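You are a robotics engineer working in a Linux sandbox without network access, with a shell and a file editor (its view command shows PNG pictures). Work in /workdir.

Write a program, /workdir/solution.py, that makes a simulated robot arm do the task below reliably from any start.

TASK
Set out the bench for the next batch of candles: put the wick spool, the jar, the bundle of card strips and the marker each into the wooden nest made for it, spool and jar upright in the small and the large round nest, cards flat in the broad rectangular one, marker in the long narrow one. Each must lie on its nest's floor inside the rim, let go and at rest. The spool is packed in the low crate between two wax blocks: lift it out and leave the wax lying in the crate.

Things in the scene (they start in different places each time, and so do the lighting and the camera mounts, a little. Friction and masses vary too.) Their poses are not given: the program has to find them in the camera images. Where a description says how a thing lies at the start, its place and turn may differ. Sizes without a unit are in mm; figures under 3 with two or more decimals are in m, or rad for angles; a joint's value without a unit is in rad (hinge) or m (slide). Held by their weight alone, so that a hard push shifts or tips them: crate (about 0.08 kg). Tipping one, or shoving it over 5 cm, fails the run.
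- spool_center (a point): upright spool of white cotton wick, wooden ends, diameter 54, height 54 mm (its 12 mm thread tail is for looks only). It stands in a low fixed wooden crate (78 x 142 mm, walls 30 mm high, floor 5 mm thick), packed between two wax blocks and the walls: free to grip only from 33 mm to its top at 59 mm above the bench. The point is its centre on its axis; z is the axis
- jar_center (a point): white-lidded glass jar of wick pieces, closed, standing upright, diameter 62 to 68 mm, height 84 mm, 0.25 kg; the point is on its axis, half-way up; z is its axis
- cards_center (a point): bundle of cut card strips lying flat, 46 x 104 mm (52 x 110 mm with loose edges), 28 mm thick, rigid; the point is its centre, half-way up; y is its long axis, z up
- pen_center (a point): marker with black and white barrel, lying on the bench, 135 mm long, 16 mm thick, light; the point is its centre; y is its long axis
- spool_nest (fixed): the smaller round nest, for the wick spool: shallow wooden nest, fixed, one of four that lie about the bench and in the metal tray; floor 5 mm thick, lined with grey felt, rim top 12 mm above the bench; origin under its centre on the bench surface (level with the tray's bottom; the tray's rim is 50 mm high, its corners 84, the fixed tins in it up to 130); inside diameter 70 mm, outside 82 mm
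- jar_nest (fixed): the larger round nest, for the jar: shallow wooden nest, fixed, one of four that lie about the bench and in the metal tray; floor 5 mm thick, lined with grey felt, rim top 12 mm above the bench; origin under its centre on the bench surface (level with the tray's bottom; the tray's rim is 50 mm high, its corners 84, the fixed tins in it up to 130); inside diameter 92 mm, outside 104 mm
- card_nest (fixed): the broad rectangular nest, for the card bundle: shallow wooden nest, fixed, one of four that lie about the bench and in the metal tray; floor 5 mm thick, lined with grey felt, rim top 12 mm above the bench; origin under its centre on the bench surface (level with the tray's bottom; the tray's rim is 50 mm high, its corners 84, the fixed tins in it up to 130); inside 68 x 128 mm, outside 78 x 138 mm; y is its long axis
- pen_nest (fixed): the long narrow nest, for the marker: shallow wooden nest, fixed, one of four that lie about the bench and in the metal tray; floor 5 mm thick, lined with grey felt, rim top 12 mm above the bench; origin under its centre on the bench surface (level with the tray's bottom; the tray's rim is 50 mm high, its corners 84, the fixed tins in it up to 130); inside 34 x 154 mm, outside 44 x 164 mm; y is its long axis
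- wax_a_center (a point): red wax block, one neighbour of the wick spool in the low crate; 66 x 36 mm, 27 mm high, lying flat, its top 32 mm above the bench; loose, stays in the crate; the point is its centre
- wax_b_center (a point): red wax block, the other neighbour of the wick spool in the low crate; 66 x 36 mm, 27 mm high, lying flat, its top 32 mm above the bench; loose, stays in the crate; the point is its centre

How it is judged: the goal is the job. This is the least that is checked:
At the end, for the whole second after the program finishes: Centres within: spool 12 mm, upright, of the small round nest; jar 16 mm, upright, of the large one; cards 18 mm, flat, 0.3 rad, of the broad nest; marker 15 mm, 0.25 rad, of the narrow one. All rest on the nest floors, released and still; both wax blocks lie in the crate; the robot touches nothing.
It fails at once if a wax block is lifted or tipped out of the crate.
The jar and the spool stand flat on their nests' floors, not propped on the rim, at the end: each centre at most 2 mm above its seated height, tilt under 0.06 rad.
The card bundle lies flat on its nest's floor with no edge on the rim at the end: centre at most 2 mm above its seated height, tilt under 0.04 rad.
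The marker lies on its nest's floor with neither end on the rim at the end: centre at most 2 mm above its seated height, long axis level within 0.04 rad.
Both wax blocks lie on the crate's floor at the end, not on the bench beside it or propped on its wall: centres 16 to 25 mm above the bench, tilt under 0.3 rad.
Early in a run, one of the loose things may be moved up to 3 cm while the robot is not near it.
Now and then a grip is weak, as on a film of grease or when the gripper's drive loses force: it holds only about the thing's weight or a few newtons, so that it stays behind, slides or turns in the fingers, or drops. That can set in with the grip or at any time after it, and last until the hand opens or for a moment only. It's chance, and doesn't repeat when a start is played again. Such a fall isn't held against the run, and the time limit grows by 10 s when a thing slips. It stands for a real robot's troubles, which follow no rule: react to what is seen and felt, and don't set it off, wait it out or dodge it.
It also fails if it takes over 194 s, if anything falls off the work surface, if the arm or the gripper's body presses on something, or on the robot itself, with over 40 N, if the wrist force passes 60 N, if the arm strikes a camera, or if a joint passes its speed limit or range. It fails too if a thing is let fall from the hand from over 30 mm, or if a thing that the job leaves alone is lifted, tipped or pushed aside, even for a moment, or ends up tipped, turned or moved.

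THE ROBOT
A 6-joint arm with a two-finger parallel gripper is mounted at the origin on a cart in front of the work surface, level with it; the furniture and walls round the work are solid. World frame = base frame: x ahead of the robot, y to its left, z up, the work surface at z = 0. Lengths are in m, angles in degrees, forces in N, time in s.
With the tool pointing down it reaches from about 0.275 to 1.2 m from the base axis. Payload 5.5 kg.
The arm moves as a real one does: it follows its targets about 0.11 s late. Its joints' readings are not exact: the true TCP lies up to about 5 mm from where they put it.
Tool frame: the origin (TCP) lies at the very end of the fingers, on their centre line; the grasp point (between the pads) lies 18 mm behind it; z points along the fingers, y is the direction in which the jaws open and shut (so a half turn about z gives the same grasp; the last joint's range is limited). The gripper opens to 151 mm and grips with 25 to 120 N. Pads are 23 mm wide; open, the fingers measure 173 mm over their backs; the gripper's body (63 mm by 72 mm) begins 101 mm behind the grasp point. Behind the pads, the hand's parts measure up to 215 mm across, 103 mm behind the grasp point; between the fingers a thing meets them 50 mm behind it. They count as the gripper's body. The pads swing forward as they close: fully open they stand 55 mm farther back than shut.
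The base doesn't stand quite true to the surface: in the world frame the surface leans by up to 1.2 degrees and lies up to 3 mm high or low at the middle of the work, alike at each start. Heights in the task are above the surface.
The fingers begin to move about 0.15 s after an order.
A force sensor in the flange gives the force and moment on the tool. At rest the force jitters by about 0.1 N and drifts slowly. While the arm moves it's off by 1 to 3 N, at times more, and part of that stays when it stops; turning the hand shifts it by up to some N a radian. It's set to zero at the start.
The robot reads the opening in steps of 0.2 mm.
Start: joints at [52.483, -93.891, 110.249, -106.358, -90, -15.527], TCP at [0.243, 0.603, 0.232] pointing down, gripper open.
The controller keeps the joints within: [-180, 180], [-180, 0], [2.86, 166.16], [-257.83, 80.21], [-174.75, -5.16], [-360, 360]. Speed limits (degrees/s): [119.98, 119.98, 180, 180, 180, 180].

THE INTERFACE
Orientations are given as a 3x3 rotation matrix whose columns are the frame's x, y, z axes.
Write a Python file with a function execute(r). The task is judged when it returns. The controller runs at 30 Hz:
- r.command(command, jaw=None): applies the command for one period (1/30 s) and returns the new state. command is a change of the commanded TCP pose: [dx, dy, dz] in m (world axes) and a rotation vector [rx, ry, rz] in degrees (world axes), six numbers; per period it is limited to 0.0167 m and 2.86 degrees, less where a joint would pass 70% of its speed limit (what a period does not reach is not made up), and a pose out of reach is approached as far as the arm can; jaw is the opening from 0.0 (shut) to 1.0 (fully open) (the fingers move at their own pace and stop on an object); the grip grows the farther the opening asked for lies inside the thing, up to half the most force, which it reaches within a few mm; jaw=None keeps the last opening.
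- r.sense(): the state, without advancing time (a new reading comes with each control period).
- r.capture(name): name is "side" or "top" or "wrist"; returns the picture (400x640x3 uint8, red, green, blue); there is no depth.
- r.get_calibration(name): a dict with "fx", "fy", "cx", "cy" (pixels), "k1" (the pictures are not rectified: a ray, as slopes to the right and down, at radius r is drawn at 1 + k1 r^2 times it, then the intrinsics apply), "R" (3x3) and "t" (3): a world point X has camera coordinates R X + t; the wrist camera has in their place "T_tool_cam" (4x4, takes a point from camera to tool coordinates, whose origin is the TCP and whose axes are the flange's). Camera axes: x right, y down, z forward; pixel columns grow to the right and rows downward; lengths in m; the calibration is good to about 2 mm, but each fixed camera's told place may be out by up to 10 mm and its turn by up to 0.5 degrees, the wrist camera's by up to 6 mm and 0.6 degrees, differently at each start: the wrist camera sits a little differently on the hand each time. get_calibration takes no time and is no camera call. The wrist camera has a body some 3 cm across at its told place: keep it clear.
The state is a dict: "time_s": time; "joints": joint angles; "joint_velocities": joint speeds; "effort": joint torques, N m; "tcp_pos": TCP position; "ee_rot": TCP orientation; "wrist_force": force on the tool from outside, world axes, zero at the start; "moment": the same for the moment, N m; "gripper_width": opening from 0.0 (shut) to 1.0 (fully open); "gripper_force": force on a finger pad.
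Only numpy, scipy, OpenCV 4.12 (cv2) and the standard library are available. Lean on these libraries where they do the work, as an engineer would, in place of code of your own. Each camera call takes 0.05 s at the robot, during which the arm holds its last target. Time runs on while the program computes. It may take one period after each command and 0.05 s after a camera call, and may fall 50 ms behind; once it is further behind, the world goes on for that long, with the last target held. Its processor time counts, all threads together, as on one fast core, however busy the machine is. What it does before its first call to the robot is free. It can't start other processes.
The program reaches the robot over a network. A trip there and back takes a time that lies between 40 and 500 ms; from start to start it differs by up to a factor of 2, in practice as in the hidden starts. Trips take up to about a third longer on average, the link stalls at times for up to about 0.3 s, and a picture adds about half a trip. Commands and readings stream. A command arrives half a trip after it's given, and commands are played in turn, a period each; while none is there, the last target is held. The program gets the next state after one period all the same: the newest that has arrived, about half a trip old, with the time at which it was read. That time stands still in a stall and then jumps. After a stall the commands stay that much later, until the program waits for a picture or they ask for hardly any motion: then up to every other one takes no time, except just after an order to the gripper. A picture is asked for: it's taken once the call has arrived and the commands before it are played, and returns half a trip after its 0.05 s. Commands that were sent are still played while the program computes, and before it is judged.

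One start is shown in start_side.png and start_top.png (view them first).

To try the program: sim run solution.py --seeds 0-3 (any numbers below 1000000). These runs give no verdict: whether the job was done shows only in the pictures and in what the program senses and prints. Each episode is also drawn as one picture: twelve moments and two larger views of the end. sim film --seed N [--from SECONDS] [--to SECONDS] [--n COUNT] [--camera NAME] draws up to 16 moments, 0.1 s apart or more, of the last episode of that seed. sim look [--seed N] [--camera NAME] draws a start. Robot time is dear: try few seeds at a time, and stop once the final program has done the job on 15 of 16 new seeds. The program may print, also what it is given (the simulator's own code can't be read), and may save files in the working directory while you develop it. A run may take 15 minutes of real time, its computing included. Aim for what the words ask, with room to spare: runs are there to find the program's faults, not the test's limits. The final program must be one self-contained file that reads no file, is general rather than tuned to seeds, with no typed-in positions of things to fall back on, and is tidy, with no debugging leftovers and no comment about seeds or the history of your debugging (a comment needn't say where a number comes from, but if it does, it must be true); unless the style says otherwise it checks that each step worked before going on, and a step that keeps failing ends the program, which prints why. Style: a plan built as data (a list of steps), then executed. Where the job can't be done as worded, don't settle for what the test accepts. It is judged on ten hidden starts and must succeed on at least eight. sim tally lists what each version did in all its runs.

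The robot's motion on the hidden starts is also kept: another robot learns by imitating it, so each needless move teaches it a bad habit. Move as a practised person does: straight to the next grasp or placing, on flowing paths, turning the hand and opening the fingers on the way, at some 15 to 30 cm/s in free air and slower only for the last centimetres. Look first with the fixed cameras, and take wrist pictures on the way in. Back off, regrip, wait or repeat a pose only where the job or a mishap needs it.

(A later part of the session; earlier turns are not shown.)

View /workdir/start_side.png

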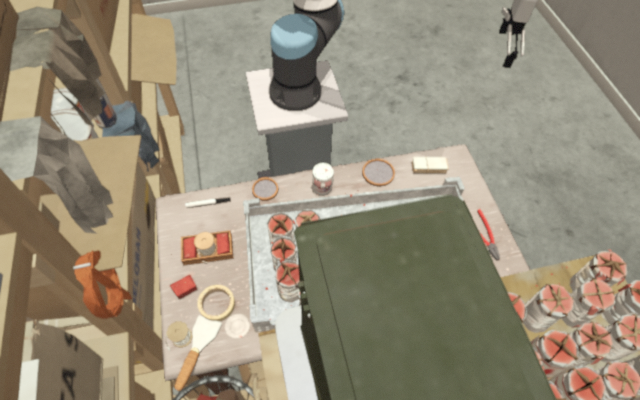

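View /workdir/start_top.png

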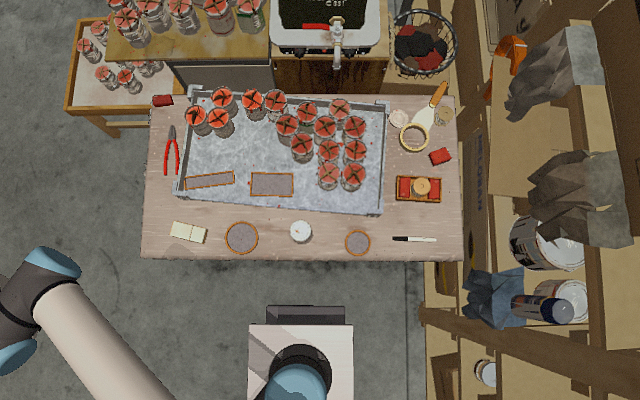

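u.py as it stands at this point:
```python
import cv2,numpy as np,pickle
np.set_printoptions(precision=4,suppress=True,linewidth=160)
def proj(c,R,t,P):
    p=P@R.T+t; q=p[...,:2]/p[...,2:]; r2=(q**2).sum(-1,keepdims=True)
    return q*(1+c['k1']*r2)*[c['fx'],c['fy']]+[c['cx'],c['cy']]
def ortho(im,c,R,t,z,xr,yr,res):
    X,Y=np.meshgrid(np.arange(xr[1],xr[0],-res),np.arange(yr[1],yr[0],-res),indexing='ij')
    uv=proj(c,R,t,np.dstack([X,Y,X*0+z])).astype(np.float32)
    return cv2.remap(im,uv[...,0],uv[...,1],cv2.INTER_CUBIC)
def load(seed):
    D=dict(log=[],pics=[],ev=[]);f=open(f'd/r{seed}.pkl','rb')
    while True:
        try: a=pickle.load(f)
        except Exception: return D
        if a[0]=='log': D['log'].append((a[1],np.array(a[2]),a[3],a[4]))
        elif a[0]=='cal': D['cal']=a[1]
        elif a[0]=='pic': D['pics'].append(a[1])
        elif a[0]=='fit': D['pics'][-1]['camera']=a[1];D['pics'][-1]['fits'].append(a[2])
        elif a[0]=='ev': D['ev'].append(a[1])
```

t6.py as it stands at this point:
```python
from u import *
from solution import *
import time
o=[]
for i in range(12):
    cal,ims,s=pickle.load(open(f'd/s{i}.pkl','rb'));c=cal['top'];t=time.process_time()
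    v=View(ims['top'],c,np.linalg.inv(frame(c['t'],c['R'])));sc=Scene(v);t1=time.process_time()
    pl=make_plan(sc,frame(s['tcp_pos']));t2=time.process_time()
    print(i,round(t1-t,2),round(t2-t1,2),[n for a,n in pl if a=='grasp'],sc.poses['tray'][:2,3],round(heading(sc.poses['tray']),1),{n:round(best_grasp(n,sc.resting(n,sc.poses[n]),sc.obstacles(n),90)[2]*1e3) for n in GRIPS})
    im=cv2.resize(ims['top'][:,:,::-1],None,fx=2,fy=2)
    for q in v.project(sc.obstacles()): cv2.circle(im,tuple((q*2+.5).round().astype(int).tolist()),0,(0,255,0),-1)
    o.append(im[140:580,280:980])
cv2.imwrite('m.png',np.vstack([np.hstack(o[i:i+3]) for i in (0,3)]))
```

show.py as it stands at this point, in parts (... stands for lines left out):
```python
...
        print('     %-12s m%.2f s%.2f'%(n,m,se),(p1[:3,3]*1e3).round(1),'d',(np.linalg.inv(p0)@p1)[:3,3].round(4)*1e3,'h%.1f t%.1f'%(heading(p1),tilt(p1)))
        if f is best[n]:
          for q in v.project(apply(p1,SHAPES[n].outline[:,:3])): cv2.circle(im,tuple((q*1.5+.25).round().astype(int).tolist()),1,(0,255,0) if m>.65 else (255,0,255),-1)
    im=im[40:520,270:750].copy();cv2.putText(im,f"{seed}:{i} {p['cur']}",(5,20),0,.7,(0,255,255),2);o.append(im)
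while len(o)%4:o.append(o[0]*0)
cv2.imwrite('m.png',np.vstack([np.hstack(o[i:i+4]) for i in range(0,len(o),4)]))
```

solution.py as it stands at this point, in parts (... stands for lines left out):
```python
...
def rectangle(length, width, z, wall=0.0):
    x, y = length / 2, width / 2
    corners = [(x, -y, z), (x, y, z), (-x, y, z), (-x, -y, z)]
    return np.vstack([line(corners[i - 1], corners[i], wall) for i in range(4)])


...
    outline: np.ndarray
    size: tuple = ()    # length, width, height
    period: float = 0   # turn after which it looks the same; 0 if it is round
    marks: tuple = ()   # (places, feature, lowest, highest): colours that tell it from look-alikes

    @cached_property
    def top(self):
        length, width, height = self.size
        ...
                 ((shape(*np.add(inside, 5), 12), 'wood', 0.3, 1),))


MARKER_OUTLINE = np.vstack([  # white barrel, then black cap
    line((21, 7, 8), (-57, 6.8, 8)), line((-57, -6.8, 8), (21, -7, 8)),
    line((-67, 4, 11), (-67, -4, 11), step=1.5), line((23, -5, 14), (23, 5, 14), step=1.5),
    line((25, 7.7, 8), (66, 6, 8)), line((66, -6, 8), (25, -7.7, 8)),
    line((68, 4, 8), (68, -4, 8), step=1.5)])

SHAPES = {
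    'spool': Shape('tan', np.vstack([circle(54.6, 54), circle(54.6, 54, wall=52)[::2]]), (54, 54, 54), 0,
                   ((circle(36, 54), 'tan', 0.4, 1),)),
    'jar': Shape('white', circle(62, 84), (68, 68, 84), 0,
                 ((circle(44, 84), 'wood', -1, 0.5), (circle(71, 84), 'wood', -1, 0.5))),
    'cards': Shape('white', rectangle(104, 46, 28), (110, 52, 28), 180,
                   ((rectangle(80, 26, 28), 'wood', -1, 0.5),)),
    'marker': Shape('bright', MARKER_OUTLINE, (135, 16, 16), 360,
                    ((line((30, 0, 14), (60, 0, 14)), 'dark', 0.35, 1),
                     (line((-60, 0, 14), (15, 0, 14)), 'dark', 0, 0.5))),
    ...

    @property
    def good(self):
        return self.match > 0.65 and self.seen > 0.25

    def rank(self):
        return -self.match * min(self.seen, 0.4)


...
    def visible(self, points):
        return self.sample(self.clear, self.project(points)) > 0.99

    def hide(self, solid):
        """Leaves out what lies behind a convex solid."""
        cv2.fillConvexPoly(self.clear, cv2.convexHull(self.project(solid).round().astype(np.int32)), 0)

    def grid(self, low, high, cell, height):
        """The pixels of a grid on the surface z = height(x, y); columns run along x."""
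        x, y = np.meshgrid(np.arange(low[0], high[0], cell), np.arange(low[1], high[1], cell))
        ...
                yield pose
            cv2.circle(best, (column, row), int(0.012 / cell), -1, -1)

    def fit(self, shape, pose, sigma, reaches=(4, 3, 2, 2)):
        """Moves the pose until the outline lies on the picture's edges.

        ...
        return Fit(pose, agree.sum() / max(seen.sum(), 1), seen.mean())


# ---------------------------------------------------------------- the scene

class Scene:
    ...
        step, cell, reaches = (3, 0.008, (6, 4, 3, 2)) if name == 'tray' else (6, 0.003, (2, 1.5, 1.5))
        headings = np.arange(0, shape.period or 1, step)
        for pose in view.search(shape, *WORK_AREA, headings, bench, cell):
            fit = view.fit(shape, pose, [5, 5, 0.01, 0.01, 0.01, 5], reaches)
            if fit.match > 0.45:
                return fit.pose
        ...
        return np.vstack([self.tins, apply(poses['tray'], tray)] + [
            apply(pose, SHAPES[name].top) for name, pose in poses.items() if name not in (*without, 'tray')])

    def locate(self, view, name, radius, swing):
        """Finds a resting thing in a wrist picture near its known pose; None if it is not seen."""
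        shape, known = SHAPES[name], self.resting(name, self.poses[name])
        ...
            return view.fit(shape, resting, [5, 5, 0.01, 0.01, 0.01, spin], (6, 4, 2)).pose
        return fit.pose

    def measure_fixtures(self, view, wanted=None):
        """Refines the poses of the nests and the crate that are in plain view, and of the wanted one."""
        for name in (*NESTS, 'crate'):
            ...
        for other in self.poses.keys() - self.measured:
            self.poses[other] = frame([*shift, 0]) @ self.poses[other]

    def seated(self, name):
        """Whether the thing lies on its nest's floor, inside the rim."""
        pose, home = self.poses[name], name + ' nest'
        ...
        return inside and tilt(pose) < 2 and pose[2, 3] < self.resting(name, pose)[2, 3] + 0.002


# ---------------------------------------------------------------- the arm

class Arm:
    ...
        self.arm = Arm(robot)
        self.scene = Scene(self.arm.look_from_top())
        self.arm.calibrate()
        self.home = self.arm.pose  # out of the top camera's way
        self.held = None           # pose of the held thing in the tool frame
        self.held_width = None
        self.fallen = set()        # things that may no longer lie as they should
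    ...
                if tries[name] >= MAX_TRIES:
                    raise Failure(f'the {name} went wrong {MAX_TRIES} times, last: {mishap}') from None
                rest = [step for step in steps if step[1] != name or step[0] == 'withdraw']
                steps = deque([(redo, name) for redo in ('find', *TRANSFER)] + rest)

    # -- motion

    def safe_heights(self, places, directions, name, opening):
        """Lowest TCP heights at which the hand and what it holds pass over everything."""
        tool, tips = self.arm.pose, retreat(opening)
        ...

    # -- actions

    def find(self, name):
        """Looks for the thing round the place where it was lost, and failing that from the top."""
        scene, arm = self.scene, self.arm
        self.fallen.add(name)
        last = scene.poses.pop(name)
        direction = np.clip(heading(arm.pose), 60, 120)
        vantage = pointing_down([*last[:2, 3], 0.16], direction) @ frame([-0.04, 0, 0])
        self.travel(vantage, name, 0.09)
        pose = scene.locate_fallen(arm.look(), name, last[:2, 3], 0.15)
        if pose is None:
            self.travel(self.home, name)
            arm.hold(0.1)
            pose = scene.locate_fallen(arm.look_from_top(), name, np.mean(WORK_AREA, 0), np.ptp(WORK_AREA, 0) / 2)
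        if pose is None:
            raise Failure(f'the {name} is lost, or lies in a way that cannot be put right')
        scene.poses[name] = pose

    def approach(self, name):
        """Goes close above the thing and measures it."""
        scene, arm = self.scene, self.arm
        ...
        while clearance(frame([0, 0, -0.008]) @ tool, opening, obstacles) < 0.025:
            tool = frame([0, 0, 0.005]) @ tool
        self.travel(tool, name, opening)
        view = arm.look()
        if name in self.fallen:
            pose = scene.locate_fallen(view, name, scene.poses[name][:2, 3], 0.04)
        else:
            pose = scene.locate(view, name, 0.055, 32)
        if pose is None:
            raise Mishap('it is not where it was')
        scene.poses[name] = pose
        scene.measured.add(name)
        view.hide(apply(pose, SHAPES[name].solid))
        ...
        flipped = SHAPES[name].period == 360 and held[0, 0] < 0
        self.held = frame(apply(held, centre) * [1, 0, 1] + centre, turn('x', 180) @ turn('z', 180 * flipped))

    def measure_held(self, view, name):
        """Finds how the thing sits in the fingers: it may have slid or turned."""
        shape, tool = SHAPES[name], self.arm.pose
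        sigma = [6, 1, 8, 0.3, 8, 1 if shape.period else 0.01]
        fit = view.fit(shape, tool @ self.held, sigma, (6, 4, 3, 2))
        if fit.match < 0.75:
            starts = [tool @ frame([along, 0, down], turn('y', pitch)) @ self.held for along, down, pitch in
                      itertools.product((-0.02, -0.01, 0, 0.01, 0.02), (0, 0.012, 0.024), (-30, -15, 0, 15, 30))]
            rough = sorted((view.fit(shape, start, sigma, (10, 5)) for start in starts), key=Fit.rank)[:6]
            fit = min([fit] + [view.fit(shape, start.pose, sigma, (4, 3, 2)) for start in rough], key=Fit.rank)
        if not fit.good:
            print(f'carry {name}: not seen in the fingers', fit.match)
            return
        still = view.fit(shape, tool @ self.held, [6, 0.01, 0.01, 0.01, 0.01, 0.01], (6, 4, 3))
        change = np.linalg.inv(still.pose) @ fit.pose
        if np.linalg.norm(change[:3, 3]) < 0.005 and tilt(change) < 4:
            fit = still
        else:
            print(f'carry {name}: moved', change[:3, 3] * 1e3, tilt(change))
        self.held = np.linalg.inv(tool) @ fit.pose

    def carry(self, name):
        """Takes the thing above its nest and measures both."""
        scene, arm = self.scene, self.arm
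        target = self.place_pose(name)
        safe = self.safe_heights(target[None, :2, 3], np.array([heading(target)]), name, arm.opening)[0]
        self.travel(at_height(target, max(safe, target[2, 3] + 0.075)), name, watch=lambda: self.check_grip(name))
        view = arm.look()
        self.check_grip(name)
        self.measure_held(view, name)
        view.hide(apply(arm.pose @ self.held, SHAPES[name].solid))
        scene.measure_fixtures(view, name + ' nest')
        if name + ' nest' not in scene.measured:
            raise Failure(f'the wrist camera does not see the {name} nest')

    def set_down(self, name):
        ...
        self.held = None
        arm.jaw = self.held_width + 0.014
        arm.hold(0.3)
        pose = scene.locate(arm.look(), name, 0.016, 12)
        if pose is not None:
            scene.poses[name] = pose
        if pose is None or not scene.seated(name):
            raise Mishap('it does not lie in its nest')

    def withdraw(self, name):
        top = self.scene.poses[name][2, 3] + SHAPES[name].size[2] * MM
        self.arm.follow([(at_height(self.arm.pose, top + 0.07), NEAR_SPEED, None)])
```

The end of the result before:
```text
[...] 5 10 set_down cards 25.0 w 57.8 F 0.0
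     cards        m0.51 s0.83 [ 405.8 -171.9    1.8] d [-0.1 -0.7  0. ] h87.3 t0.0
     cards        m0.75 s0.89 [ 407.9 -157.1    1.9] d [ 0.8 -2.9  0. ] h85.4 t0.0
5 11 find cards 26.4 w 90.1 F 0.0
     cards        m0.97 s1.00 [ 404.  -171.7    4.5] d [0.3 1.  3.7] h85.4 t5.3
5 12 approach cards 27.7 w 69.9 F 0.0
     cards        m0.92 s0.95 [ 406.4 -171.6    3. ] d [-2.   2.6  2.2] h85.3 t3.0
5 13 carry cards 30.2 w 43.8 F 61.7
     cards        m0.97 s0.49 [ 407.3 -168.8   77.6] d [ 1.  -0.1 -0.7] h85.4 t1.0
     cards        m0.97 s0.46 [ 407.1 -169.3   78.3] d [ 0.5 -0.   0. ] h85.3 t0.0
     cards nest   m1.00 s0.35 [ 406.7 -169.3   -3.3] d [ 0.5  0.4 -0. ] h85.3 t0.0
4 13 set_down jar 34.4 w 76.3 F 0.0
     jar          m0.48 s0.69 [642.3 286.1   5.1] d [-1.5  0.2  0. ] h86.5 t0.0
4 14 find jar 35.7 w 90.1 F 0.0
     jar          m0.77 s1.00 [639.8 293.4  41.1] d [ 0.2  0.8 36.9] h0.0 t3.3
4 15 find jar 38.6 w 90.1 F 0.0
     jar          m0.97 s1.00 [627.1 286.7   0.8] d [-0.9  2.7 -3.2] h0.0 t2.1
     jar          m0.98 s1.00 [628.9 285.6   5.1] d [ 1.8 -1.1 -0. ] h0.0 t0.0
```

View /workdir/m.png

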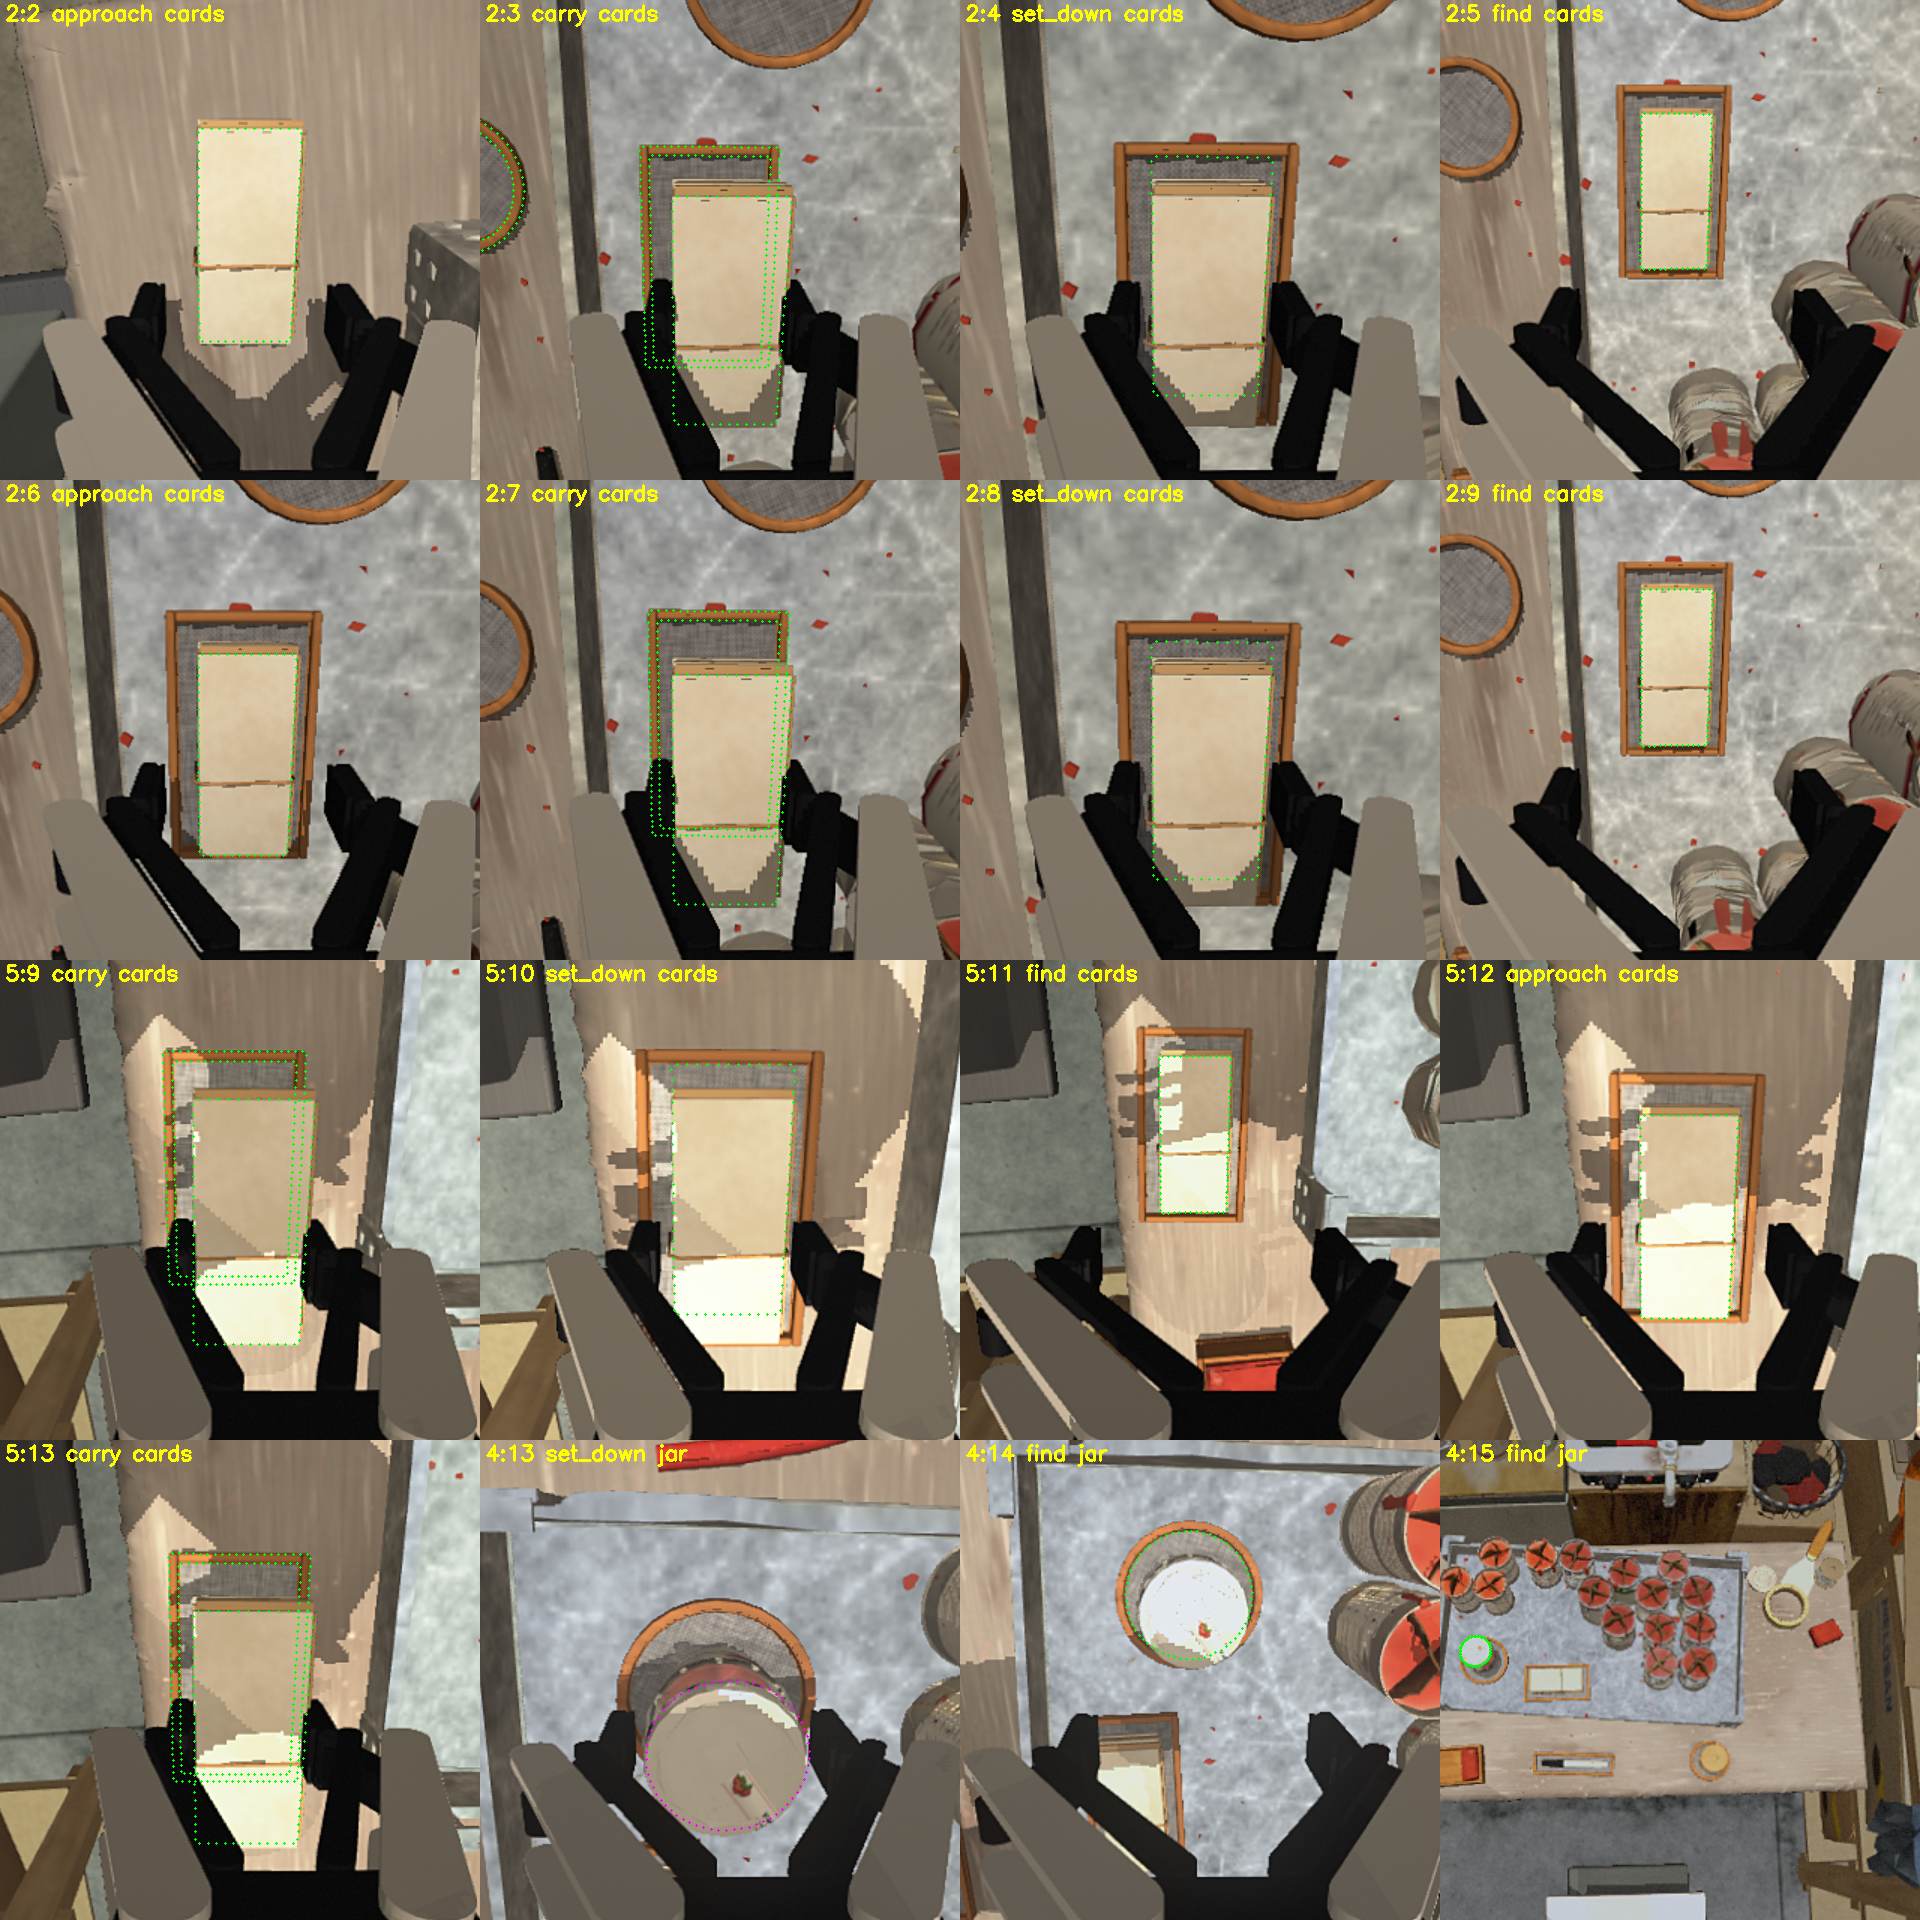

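```bash
cd /workdir; python3 - <<'E'
exec(open('ed.py').read())
between("MARKER_OUTLINE =","SHAPES = {",'''MARKER_OUTLINE = np.vstack([  # white barrel, then black cap
    line((20, 7.2, 8), (-57, 7, 8)), line((-57, -7, 8), (20, -7.2, 8)),
    line((-67.5, 4, 13), (-67.5, -4, 13), wall=10, step=1), line((22, -5, 14), (22, 5, 14), step=1),
    line((25, 7.9, 8), (65, 6.2, 8)), line((65, -6.2, 8), (25, -7.9, 8)),
    line((67.5, 4, 3), (67.5, -4, 3), wall=-10, step=1)])

''')
between("    'jar': Shape(","    'marker': Shape",'''    'jar': Shape('white', circle(62, 82.5, wall=4), (68, 68, 84), 0, ((circle(44, 84), 'wood', -1, 0.5),), 1.5),
    'cards': Shape('bright', rectangle(104.6, 46.4, 28), (110, 52, 28), 180,
                   ((rectangle(80, 26, 28), 'wood', -1, 0.55),)),
''')
rep("colours that tell it from look-alikes\n","colours that tell it from look-alikes\n    slack: float = 1.0  # how far its edges may stray from the outline\n")
rep("    return np.vstack([line(corners[i - 1], corners[i], wall) for i in range(4)])","    return np.vstack([line(corners[i - 1], corners[i], wall, step=4 if i % 2 == 0 else 2.5) for i in range(4)])")
between("    def fit(self","# ---------------------------------------------------------------- the scene",'''    def edges(self, shape, pose, reach):
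        """Looks across the outline for edges, up to reach pixels away.

        Gives for each point the edge's offset, whether one was found, whether the point
        is visible, and how the offset changes as the shape moves along and about its axes.
        """
        outline = shape.outline
        eye = apply(np.linalg.inv(pose), self.camera[:3, 3])
        facing = (np.cross(outline[:, 3:6], [0, 0, 1]) * (eye - outline[:, :3])).sum(1) > 0
        local = outline[:, :3] - np.outer(facing * outline[:, 6], [0, 0, 1])
        pixels = self.project(apply(pose, local))
        shift = np.stack([self.project(apply(pose, local + 1e-4 * e)) - pixels for e in np.eye(3)], 2) / 1e-4
        along = np.einsum('nij,nj->ni', shift, outline[:, 3:6])
        normal = np.c_[-along[:, 1], along[:, 0]] / np.linalg.norm(along, axis=1, keepdims=True)

        steps = np.arange(-reach - 1, reach + 1.01, 0.5)
        probes = pixels[:, None] + steps[:, None] * normal[:, None]
        clear = self.sample(self.clear, probes) > 0.99
        seen = clear[:, np.abs(steps) <= 2].all(1)
        profile = self.sample(self.feature(shape.feature), probes)
        fall, steps = (profile[:, :-2] - profile[:, 2:]) * (clear[:, :-2] & clear[:, 2:]), steps[1:-1]
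        if shape.feature in ('white', 'bright'):  # in shadow a white thing may be the darker side
            fall = np.maximum(fall, -0.5 * fall)
        fall = np.maximum(fall, 0)
        peak = steps[np.argmax(fall * (1 - 0.75 * (steps / (reach + 0.5)) ** 2), axis=1)]
        mass = fall ** 2 * (np.abs(steps - peak[:, None]) <= 1.0)
        offset = (mass * steps).sum(1) / (mass.sum(1) + 1e-12)
        J = np.einsum('ni,nij->nj', normal, shift)
        return offset, seen & (mass.max(1) > 0.03 ** 2), seen, np.c_[J, np.cross(local, J)]

    def fit(self, shape, pose, sigma, reaches=(4, 3, 2)):
        """Moves the pose until the outline lies on the picture's edges.

        sigma says how far it may go along (mm) and about its own axes; reaches, how far
        edges are looked for in each round.
        """
        sigma = np.array(sigma) * np.repeat([MM, np.pi / 180], 3)
        start, move = pose, np.zeros(6)
        for reach in reaches:
            offset, found, _, J = self.edges(shape, pose, reach)
            J, step = J * sigma, np.zeros(6)
            for _ in range(5):
                weight = found / (1 + ((offset - J @ step) / (0.5 * reach)) ** 2) ** 2
                step = np.linalg.solve(J.T * weight @ J + np.eye(6), J.T * weight @ offset - move)
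            move += step
            pose = start @ frame((move * sigma)[:3], Rotation.from_rotvec((move * sigma)[3:]).as_matrix())
        away = np.linalg.norm(apply(pose, shape.outline[0, :3]) - self.camera[:3, 3])
        tolerance = max(1.0, shape.slack * MM * self.calibration['fx'] / away)
        offset, found, seen, _ = self.edges(shape, pose, round(2.5 * tolerance))
        return Fit(pose, np.sum(found & (np.abs(offset) < tolerance)) / max(seen.sum(), 1), seen.mean())


''')
rep("""    def grid(self""",'''    def hide_rim(self, shape, pose):
        """Leaves out a nest's rim, so that its edges are not taken for those of a thing in it."""
        outer, inner = np.split(shape.outline[:, :3], np.flatnonzero(np.diff(shape.outline[:, 6])) + 1)
        rim = np.zeros_like(self.clear)
        for points, value in ((shape.solid, 1), (inner - [0, 0, RIM - FLOOR], 0)):
            cv2.fillConvexPoly(rim, cv2.convexHull(self.project(apply(pose, points)).round().astype(np.int32)), value)
        self.clear *= 1 - cv2.dilate(rim, np.ones((3, 3)))

    def grid(self''')
between("    def hide_rim","    def grid(self",'''    def hide_rim(self, shape, pose):
        """Leaves out a nest's rim, so that its edges are not taken for those of a thing in it."""
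        inside = shape.top * [*(1 - 12 / np.array(shape.size[:2])), FLOOR / RIM]
        rim = np.zeros_like(self.clear)
        cv2.fillConvexPoly(rim, self.hull(apply(pose, shape.solid)), 1)
        cv2.fillConvexPoly(rim, self.hull(apply(pose, inside)), 0)
        self.clear *= 1 - cv2.dilate(rim, np.ones((3, 3)))

''')
between("    def hide(self","    def hide_rim",'''    def hull(self, points):
        return cv2.convexHull(self.project(points).round().astype(np.int32))

    def hide(self, solid):
        """Leaves out what lies behind a convex solid."""
        cv2.fillConvexPoly(self.clear, self.hull(solid), 0)

''')
rep("return self.match > 0.65 and self.seen > 0.25","return self.match > 0.6 and self.seen > 0.25")
rep("return -self.match * min(self.seen, 0.4)","return -self.match * min(self.seen, 0.5) ** 0.5")
between("    def locate(","    def measure_fixtures",'''    def rest_fit(self, view, name, pose):
        """Fits the thing, resting on its support, from this first guess."""
        shape = SHAPES[name]
        return view.fit(shape, self.resting(name, pose), [5, 5, 0.3, 0, 0, 3 if shape.period else 0], (6, 4, 3, 2))

    def locate(self, view, name, radius, swing):
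        """Finds a resting thing in a wrist picture near its known pose; None if it is not seen."""
        shape, known = SHAPES[name], self.resting(name, self.poses[name])
        headings = heading(known) + (np.arange(-swing, swing + 1, 4) if shape.period else np.zeros(1))
        found = view.search(shape, known[:2, 3] - radius, known[:2, 3] + radius, headings,
                            lambda x, y: 0 * x + known[2, 3], 0.002)
        fit = min((self.rest_fit(view, name, pose) for pose in (known, *itertools.islice(found, 3))), key=Fit.rank)
        return self.resting(name, fit.pose) if fit.good and view.shows(shape, fit.pose) else None

    def locate_fallen(self, view, name, centre, radius):
        """Finds a thing that may lie turned any way, or propped on something; None if it is not seen."""
        shape, fits = SHAPES[name], []
        for other in NESTS:
            view.hide_rim(SHAPES[other], self.poses[other])
        low, high = np.clip([centre - radius, centre + radius], *WORK_AREA)
        sigma = [8, 8, 8, 0 if name == 'marker' else 6, 6, 5 if shape.period else 0]
        for lift in (0.004, 0.022):
            found = view.search(shape, low, high + 0.003, np.arange(0, shape.period or 1, 6),
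                                lambda x, y: bench(x, y) + lift, 0.003)
            for pose in itertools.islice(found, 3):
                loose = view.fit(shape, pose, sigma, (8, 5, 3, 2, 2))
                resting = self.rest_fit(view, name, loose.pose)
                propped = loose.match > resting.match + 0.12 and 0 < loose.pose[2, 3] - resting.pose[2, 3] < 0.04
                fits.append(loose if propped else resting)
        fits = [fit for fit in fits if fit.match > 0.7 and fit.seen > 0.35 and view.shows(shape, fit.pose)]
        return min(fits, key=Fit.rank).pose if fits else None

''')
between("    def seated(","# ---------------------------------------------------------------- the arm",'''    def seated(self, name, spare=0.0):
        """Whether the thing lies on its nest's floor, this far inside the rim."""
        pose, home = self.poses[name], name + ' nest'
        inside = SHAPES[home].covers(self.poses[home], apply(pose, SHAPES[name].top), -0.004 - spare).all()
        return inside and tilt(pose) < 1 and pose[2, 3] < self.resting(name, pose)[2, 3] + 0.002


''')
s=s.replace("0.01, 0.01, 0.01, 5], reaches","0, 0, 0, 5], reaches")
between("    def measure_held","    def carry",'''    def measure_held(self, view, name):
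        """Finds how the thing sits in the fingers: it may be off centre, have slid down or have turned."""
        shape, tool, depth = SHAPES[name], self.arm.pose, SHAPES[name].size[2] * MM - GRIPS[name].tips

        def best(sigma, *moves):
            starts = [tool @ frame([along, 0, down], turn('y', pitch)) @ self.held
                      for along, down, pitch in itertools.product(*moves)]
            rough = sorted((view.fit(shape, start, sigma, (8, 4)) for start in starts), key=Fit.rank)
            return min((view.fit(shape, fit.pose, sigma) for fit in rough[:4]), key=Fit.rank)

        sliding, turning, alongs = [6, 0.5, 6, 0, 0, 0], [6, 0.5, 6, 0, 6, 0], (-0.02, -0.01, 0, 0.01, 0.02)
        fit = view.fit(shape, tool @ self.held, sliding, (6, 4, 3, 2))
        if not fit.good:
            fit = best(sliding, alongs, (0, depth / 2, depth), (0,))
        if fit.match < 0.7:
            turned = best(turning, alongs[1:-1], (0, depth / 2), (-30, -20, -10, 10, 20, 30))
            if turned.match > max(0.8, fit.match + 0.2):
                fit = turned
        if not fit.good:
            return False
        slide = (np.linalg.inv(tool) @ fit.pose - self.held)[2, 3]
        if tilt(np.linalg.inv(tool) @ fit.pose) < 1 and slide < 0.003:  # things do not slide upwards
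            fit = view.fit(shape, fit.pose @ frame([0, 0, slide]), [6, 0, 0, 0, 0, 0], (5, 4))
        self.held = np.linalg.inv(tool) @ fit.pose
        return True

''')
between("        pose = scene.locate(arm.look(), name, 0.016, 12)","    def withdraw",'''        view = arm.look()
        view.hide_rim(SHAPES[name + ' nest'], scene.poses[name + ' nest'])
        fit = scene.rest_fit(view, name, scene.poses[name])
        scene.poses[name] = fit.pose
        if not (fit.good and scene.seated(name)):
            raise Mishap('it is not seen lying in its nest')

''')
between("    def find(self, name)","    def approach",'''    def find(self, name):
        """Looks for the thing round the place where it was lost, and failing that along the bench."""
        scene, arm = self.scene, self.arm
        self.fallen.add(name)
        last = scene.poses.pop(name)[:2, 3]
        direction = np.clip(heading(arm.pose), 60, 120)
        (near, right), (far, left) = WORK_AREA
        sweep = sorted(np.linspace(right, left, 7)[1::2], key=lambda y: abs(y - last[1]))
        for centre, height, radius in [(last, 0.16, 0.15)] + [(np.array([(near + far) / 2, y]), 0.33, 0.25) for y in sweep]:
            self.travel(pointing_down([*centre, height], direction) @ frame([-0.04, 0, 0]), name, 0.09)
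            pose = scene.locate_fallen(arm.look(), name, centre, radius)
            if pose is not None:
                scene.poses[name] = pose
                return
        raise Failure(f'the {name} is lost, or lies in a way that cannot be put right')

''')
rep("        self.home = self.arm.pose  # out of the top camera's way\n","")
rep("""                steps = deque([(redo, name) for redo in ('find', *TRANSFER)] + rest)
""","""                steps = deque([(redo, name) for redo in ('find', *TRANSFER)] + rest)
            if action == 'find' and self.scene.seated(name, spare=0.005 if name != 'marker' else 0.0):
                for _ in TRANSFER:
                    steps.popleft()
""")
rep("        self.measure_held(view, name)\n","        if not self.measure_held(view, name):\n            print(f'carry {name}: it is felt but not seen in the fingers')\n")
save()
E
cat > replay.py <<'E'
from u import *
from solution import *
import solution,sys,time
class FA: pass
def mk(D,p):
    v=View(p['im'],D['cal']['wrist'],p['camera']);T=p['camera']@np.linalg.inv(D['ev'][0][5])
    for s in hand_solids(p['st']['gripper_width']*.151): v.hide(apply(T,s))
    return v,T
last=[]
f0=View.fit
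def fit(self,*a,**k): f=f0(self,*a,**k);last.append(f);return f
View.fit=fit
rows=[]
for seed in sys.argv[1:]:
    D=load(seed)
    for i,p in enumerate(D['pics']):
        if not p['cur'] or p['cam']!='wrist' or 'camera' not in p: continue
        e=[e for e in D['ev'] if e[1]<=p['st']['time_s'] and e[0]==p['cur']][-1];act,n=p['cur'].split()
        sc=Scene.__new__(Scene);sc.poses=dict(e[2]);sc.tins=e[6];v,T=mk(D,p);sh=SHAPES[n];last.clear();t=time.process_time()
        def loose(P):
            f=f0(v,sh,P,[8,8,8,0 if n=='marker' else 6,6,3 if sh.period else 0],(5,3,2,2));return 'loose m%.2f dz%5.1f t%.1f'%(f.match,(f.pose-P)[2,3]*1e3,tilt(f.pose))
        if act=='approach':
            P=sc.locate(v,n,.055,32);b=min(last,key=Fit.rank);o=[f.match for f in last if distance(f.pose,b.pose)>.005]
            r='m%.2f s%.2f other %.2f '%(b.match,b.seen,max(o+[0]))+(loose(P) if P is not None else 'NONE')
        elif act=='carry':
            j=Job.__new__(Job);j.arm=FA();j.arm.pose=T;j.held=e[3];ok=j.measure_held(v,n)
            r='m%.2f s%.2f slide%5.1f n%d -> d%s t%.0f %s'%(last[0].match,last[0].seen,(np.linalg.inv(T)@last[0].pose-e[3])[2,3]*1e3,len(last),((j.held-e[3])[:3,3]*1e3).round(1),tilt(j.held),'' if ok else 'NONE')
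        elif act=='set_down':
            v.hide_rim(SHAPES[n+' nest'],sc.poses[n+' nest']);f=sc.rest_fit(v,n,T@e[3]);sc.poses[n]=f.pose
            r='m%.2f s%.2f off%s %s '%(f.match,f.seen,((np.linalg.inv(sc.poses[n+' nest'])@f.pose)[:2,3]*1e3).round(1),'' if f.good and sc.seated(n) else 'NOT')+loose(f.pose)
        else:
            P=sc.locate_fallen(v,n,sc.poses[n][:2,3],.15)
            r='NONE' if P is None else '%s dz%.1f t%.0f'%((P[:2,3]*1e3).round(),(P-sc.resting(n,P))[2,3]*1e3,tilt(P))
            r+=' best %.2f'%max([f.match for f in last if f.seen>.35]+[0])
        rows.append((n,act,f'{seed}:{i}',r))
for r in sorted(rows,key=lambda r:r[:2]): print('%-7s%-9s%-7s%s'%r)
E
python3 replay.py 2 3 4 5 6; OMP_NUM_THREADS=1 python3 t6.py | cut -c1-80
```

```text
cards  approach 2:2    m1.00 s1.00 other 0.53 loose m1.00 dz -0.9 t2.4
cards  approach 2:6    m0.99 s1.00 other 0.74 loose m0.99 dz -1.4 t2.2
cards  approach 2:10   m0.99 s1.00 other 0.69 loose m0.99 dz -1.7 t2.4
cards  approach 4:5    m0.87 s0.94 other 0.57 loose m0.93 dz -0.8 t2.5
cards  approach 5:8    m0.98 s0.91 other 0.72 loose m0.98 dz -0.3 t2.1
cards  approach 5:12   m0.78 s0.96 other 0.70 loose m0.94 dz -0.2 t2.5
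cards  carry    2:3    m0.96 s0.58 slide -0.1 n2 -> d[-0.7 -0.1 -0. ] t0 
cards  carry    2:7    m0.96 s0.58 slide -1.2 n2 -> d[-0.2 -0.3 -0. ] t0 
cards  carry    2:11   m0.98 s0.58 slide -0.9 n2 -> d[-0.3 -0.3 -0. ] t0 
cards  carry    4:6    m0.98 s0.48 slide -0.1 n2 -> d[ 0.1 -0.1  0. ] t0 
cards  carry    5:9    m0.96 s0.62 slide -1.0 n2 -> d[-0.  -0.3 -0. ] t0 
cards  carry    5:13   m1.00 s0.48 slide  1.7 n2 -> d[ 0.1  0.1 -0. ] t0 
cards  find     2:5    [586.  98.] dz-0.1 t0 best 1.00
cards  find     2:9    [586.  98.] dz-0.1 t0 best 1.00
cards  find     5:11   [ 406. -171.] dz-0.0 t0 best 0.99
cards  set_down 2:4    m0.88 s0.67 off[-0.6  0.2]  loose m0.90 dz -0.8 t1.2
cards  set_down 2:8    m0.88 s0.67 off[-0.7  0.2]  loose m0.88 dz -0.3 t1.8
cards  set_down 2:12   m0.90 s0.67 off[-0.6  0.2]  loose m0.88 dz -0.6 t1.5
cards  set_down 4:7    m0.98 s0.66 off[-0.5  0.2]  loose m0.98 dz -0.4 t1.7
cards  set_down 5:10   m0.95 s0.69 off[-0.3  0.2]  loose m0.92 dz -0.4 t1.6
cards  set_down 5:14   m0.93 s0.66 off[-0.5  0.2]  loose m0.93 dz  0.5 t1.0
jar    approach 2:19   m0.86 s1.00 other 0.38 loose m0.97 dz -0.8 t5.7
jar    approach 3:2    m0.77 s1.00 other 0.47 loose m0.95 dz  3.7 t4.3
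jar    approach 3:4    m0.70 s0.88 other 0.64 loose m0.93 dz  5.3 t3.8
jar    approach 3:9    m0.67 s1.00 other 0.34 loose m0.72 dz -3.4 t4.5
jar    approach 3:12   m0.47 s1.00 other 0.42 NONE
jar    approach 4:11   m0.94 s1.00 other 0.31 loose m0.95 dz -0.5 t2.5
jar    approach 4:16   m0.45 s1.00 other 0.34 NONE
jar    approach 4:18   m0.47 s1.00 other 0.45 NONE
jar    approach 4:20   m0.47 s1.00 other 0.36 NONE
jar    approach 5:5    m0.92 s1.00 other 0.27 loose m0.95 dz -1.4 t1.6
jar    carry    2:20   m0.74 s0.55 slide  4.5 n1 -> d[-2.3  0.5  4.5] t0 
jar    carry    3:5    m0.91 s0.52 slide  0.2 n2 -> d[ 2.3 -0.2 -0. ] t0 
jar    carry    4:12   m0.94 s0.50 slide  3.8 n1 -> d[-2.2  0.2  3.8] t0 
jar    carry    5:6    m0.94 s0.50 slide  4.5 n1 -> d[-2.   0.2  4.5] t0 
jar    find     3:3    [419. 353.] dz-0.1 t0 best 1.00
jar    find     3:7    NONE best 0.41
jar    find     3:10   NONE best 0.66
jar    find     4:14   NONE best 0.50
jar    find     4:17   NONE best 0.47
jar    find     4:19   NONE best 0.50
jar    set_down 2:21   m0.65 s0.62 off[1.4 1.8]  loose m0.84 dz -4.0 t1.8
jar    set_down 3:6    m0.47 s0.27 off[ 0.2 -1.6] NOT loose m0.31 dz  3.9 t0.3
jar    set_down 4:13   m0.95 s0.62 off[-1.2 -2.1]  loose m1.00 dz  0.0 t2.3
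jar    set_down 5:7    m0.78 s0.62 off[1.7 1.3]  loose m0.92 dz  4.0 t4.5
marker approach 2:13   m1.00 s0.77 other 0.58 loose m1.00 dz  1.4 t0.7
marker approach 4:8    m0.98 s0.74 other 0.60 loose m0.98 dz  2.2 t1.6
marker approach 5:2    m1.00 s0.89 other 0.70 loose m1.00 dz  1.1 t1.2
marker approach 6:5    m1.00 s0.89 other 0.71 loose m1.00 dz  1.5 t0.8
marker approach 6:9    m1.00 s0.99 other 0.65 loose m1.00 dz  2.2 t0.4
marker approach 6:11   m1.00 s0.98 other 0.60 loose m1.00 dz  2.5 t0.6
marker approach 6:13   m0.99 s0.98 other 0.66 loose m0.98 dz  1.9 t0.3
marker carry    2:14   m1.00 s0.57 slide -2.0 n2 -> d[ 1.7 -0.3  0. ] t0 
marker carry    4:9    m0.98 s0.57 slide -3.1 n2 -> d[ 1.6 -0.6  0. ] t0 
marker carry    5:3    m0.96 s0.57 slide -1.9 n2 -> d[ 1.8 -0.7 -0. ] t0 
marker carry    6:6    m1.00 s0.57 slide -1.3 n2 -> d[ 1.6 -0.6 -0. ] t0 
marker find     6:8    [ 412. -187.] dz0.0 t0 best 0.97
marker find     6:10   [ 411. -188.] dz-0.0 t0 best 0.96
marker find     6:12   [ 411. -189.] dz0.0 t0 best 0.97
marker set_down 2:15   m0.97 s0.82 off[-2.7  0.6]  loose m0.97 dz  0.7 t5.6
marker set_down 4:10   m1.00 s0.83 off[-2.3 -0.7]  loose m0.96 dz  1.5 t7.3
marker set_down 5:4    m0.95 s0.76 off[ 1.9 -4.2]  loose m0.94 dz -3.1 t6.2
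marker set_down 6:7    m0.99 s0.83 off[-1.8 -1.9]  loose m0.96 dz -0.1 t6.5
spool  approach 2:16   m0.94 s1.00 other 0.27 loose m0.94 dz -1.9 t0.2
spool  approach 4:2    m0.94 s1.00 other 0.24 loose m0.95 dz -2.1 t0.4
spool  approach 5:15   m0.94 s1.00 other 0.31 loose m0.92 dz -2.6 t0.4
spool  approach 6:2    m0.94 s1.00 other 0.27 loose m0.93 dz -1.6 t0.3
spool  carry    2:17   m0.97 s0.62 slide  1.8 n2 -> d[ 0.5 -0.2  0. ] t0 
spool  carry    4:3    m0.96 s0.59 slide  3.0 n1 -> d[-0.6 -0.2  3. ] t0 
spool  carry    5:16   m0.98 s0.56 slide  2.8 n2 -> d[ 0.8 -0.   0. ] t0 
spool  carry    6:3    m0.96 s0.59 slide  3.0 n1 -> d[-0.8 -0.1  3. ] t0 
spool  set_down 2:18   m0.97 s0.77 off[-0.4 -0.2]  loose m0.97 dz -1.8 t0.5
spool  set_down 4:4    m0.97 s0.76 off[-0.2 -0.3]  loose m0.97 dz -2.1 t0.5
spool  set_down 5:17   m0.96 s0.70 off[-1.  -0.5]  loose m0.96 dz -2.3 t0.4
spool  set_down 6:4    m0.97 s0.80 off[-0.3 -0.3]  loose m0.97 dz -2.0 t0.6
0 1.99 0.09 ['marker', 'cards', 'jar', 'spool'] [0.6843 0.059 ] 84.6 {'spool': 8
1 0.77 0.13 ['marker', 'spool', 'cards', 'jar'] [0.6716 0.0726] 85.0 {'spool': 1
2 0.75 0.19 ['cards', 'marker', 'spool', 'jar'] [0.6869 0.0618] 84.8 {'spool': 2
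3 1.17 0.15 ['jar', 'marker', 'cards', 'spool'] [ 0.6984 -0.1802] 89.9 {'spool':
4 0.75 0.27 ['spool', 'cards', 'marker', 'jar'] [0.6703 0.0618] 84.5 {'spool': 5
5 0.51 0.1 ['marker', 'jar', 'cards', 'spool'] [0.677  0.0586] 84.6 {'spool': 45
6 0.61 0.1 ['spool', 'marker', 'cards', 'jar'] [0.6783 0.0575] 85.2 {'spool': 55
7 0.56 0.27 ['spool', 'jar', 'cards', 'marker'] [0.6805 0.0612] 85.2 {'spool': 5
8 0.59 0.09 ['spool', 'marker', 'cards', 'jar'] [0.6783 0.0549] 84.8 {'spool': 4
9 0.63 0.1 ['jar', 'spool', 'cards', 'marker'] [0.6891 0.0629] 84.6 {'spool': 10
10 0.52 0.1 ['cards', 'marker', 'spool', 'jar'] [0.6782 0.0633] 84.8 {'spool': 2
11 0.56 0.07 ['jar', 'marker', 'cards', 'spool'] [0.666  0.0599] 84.9 {'spool':
```

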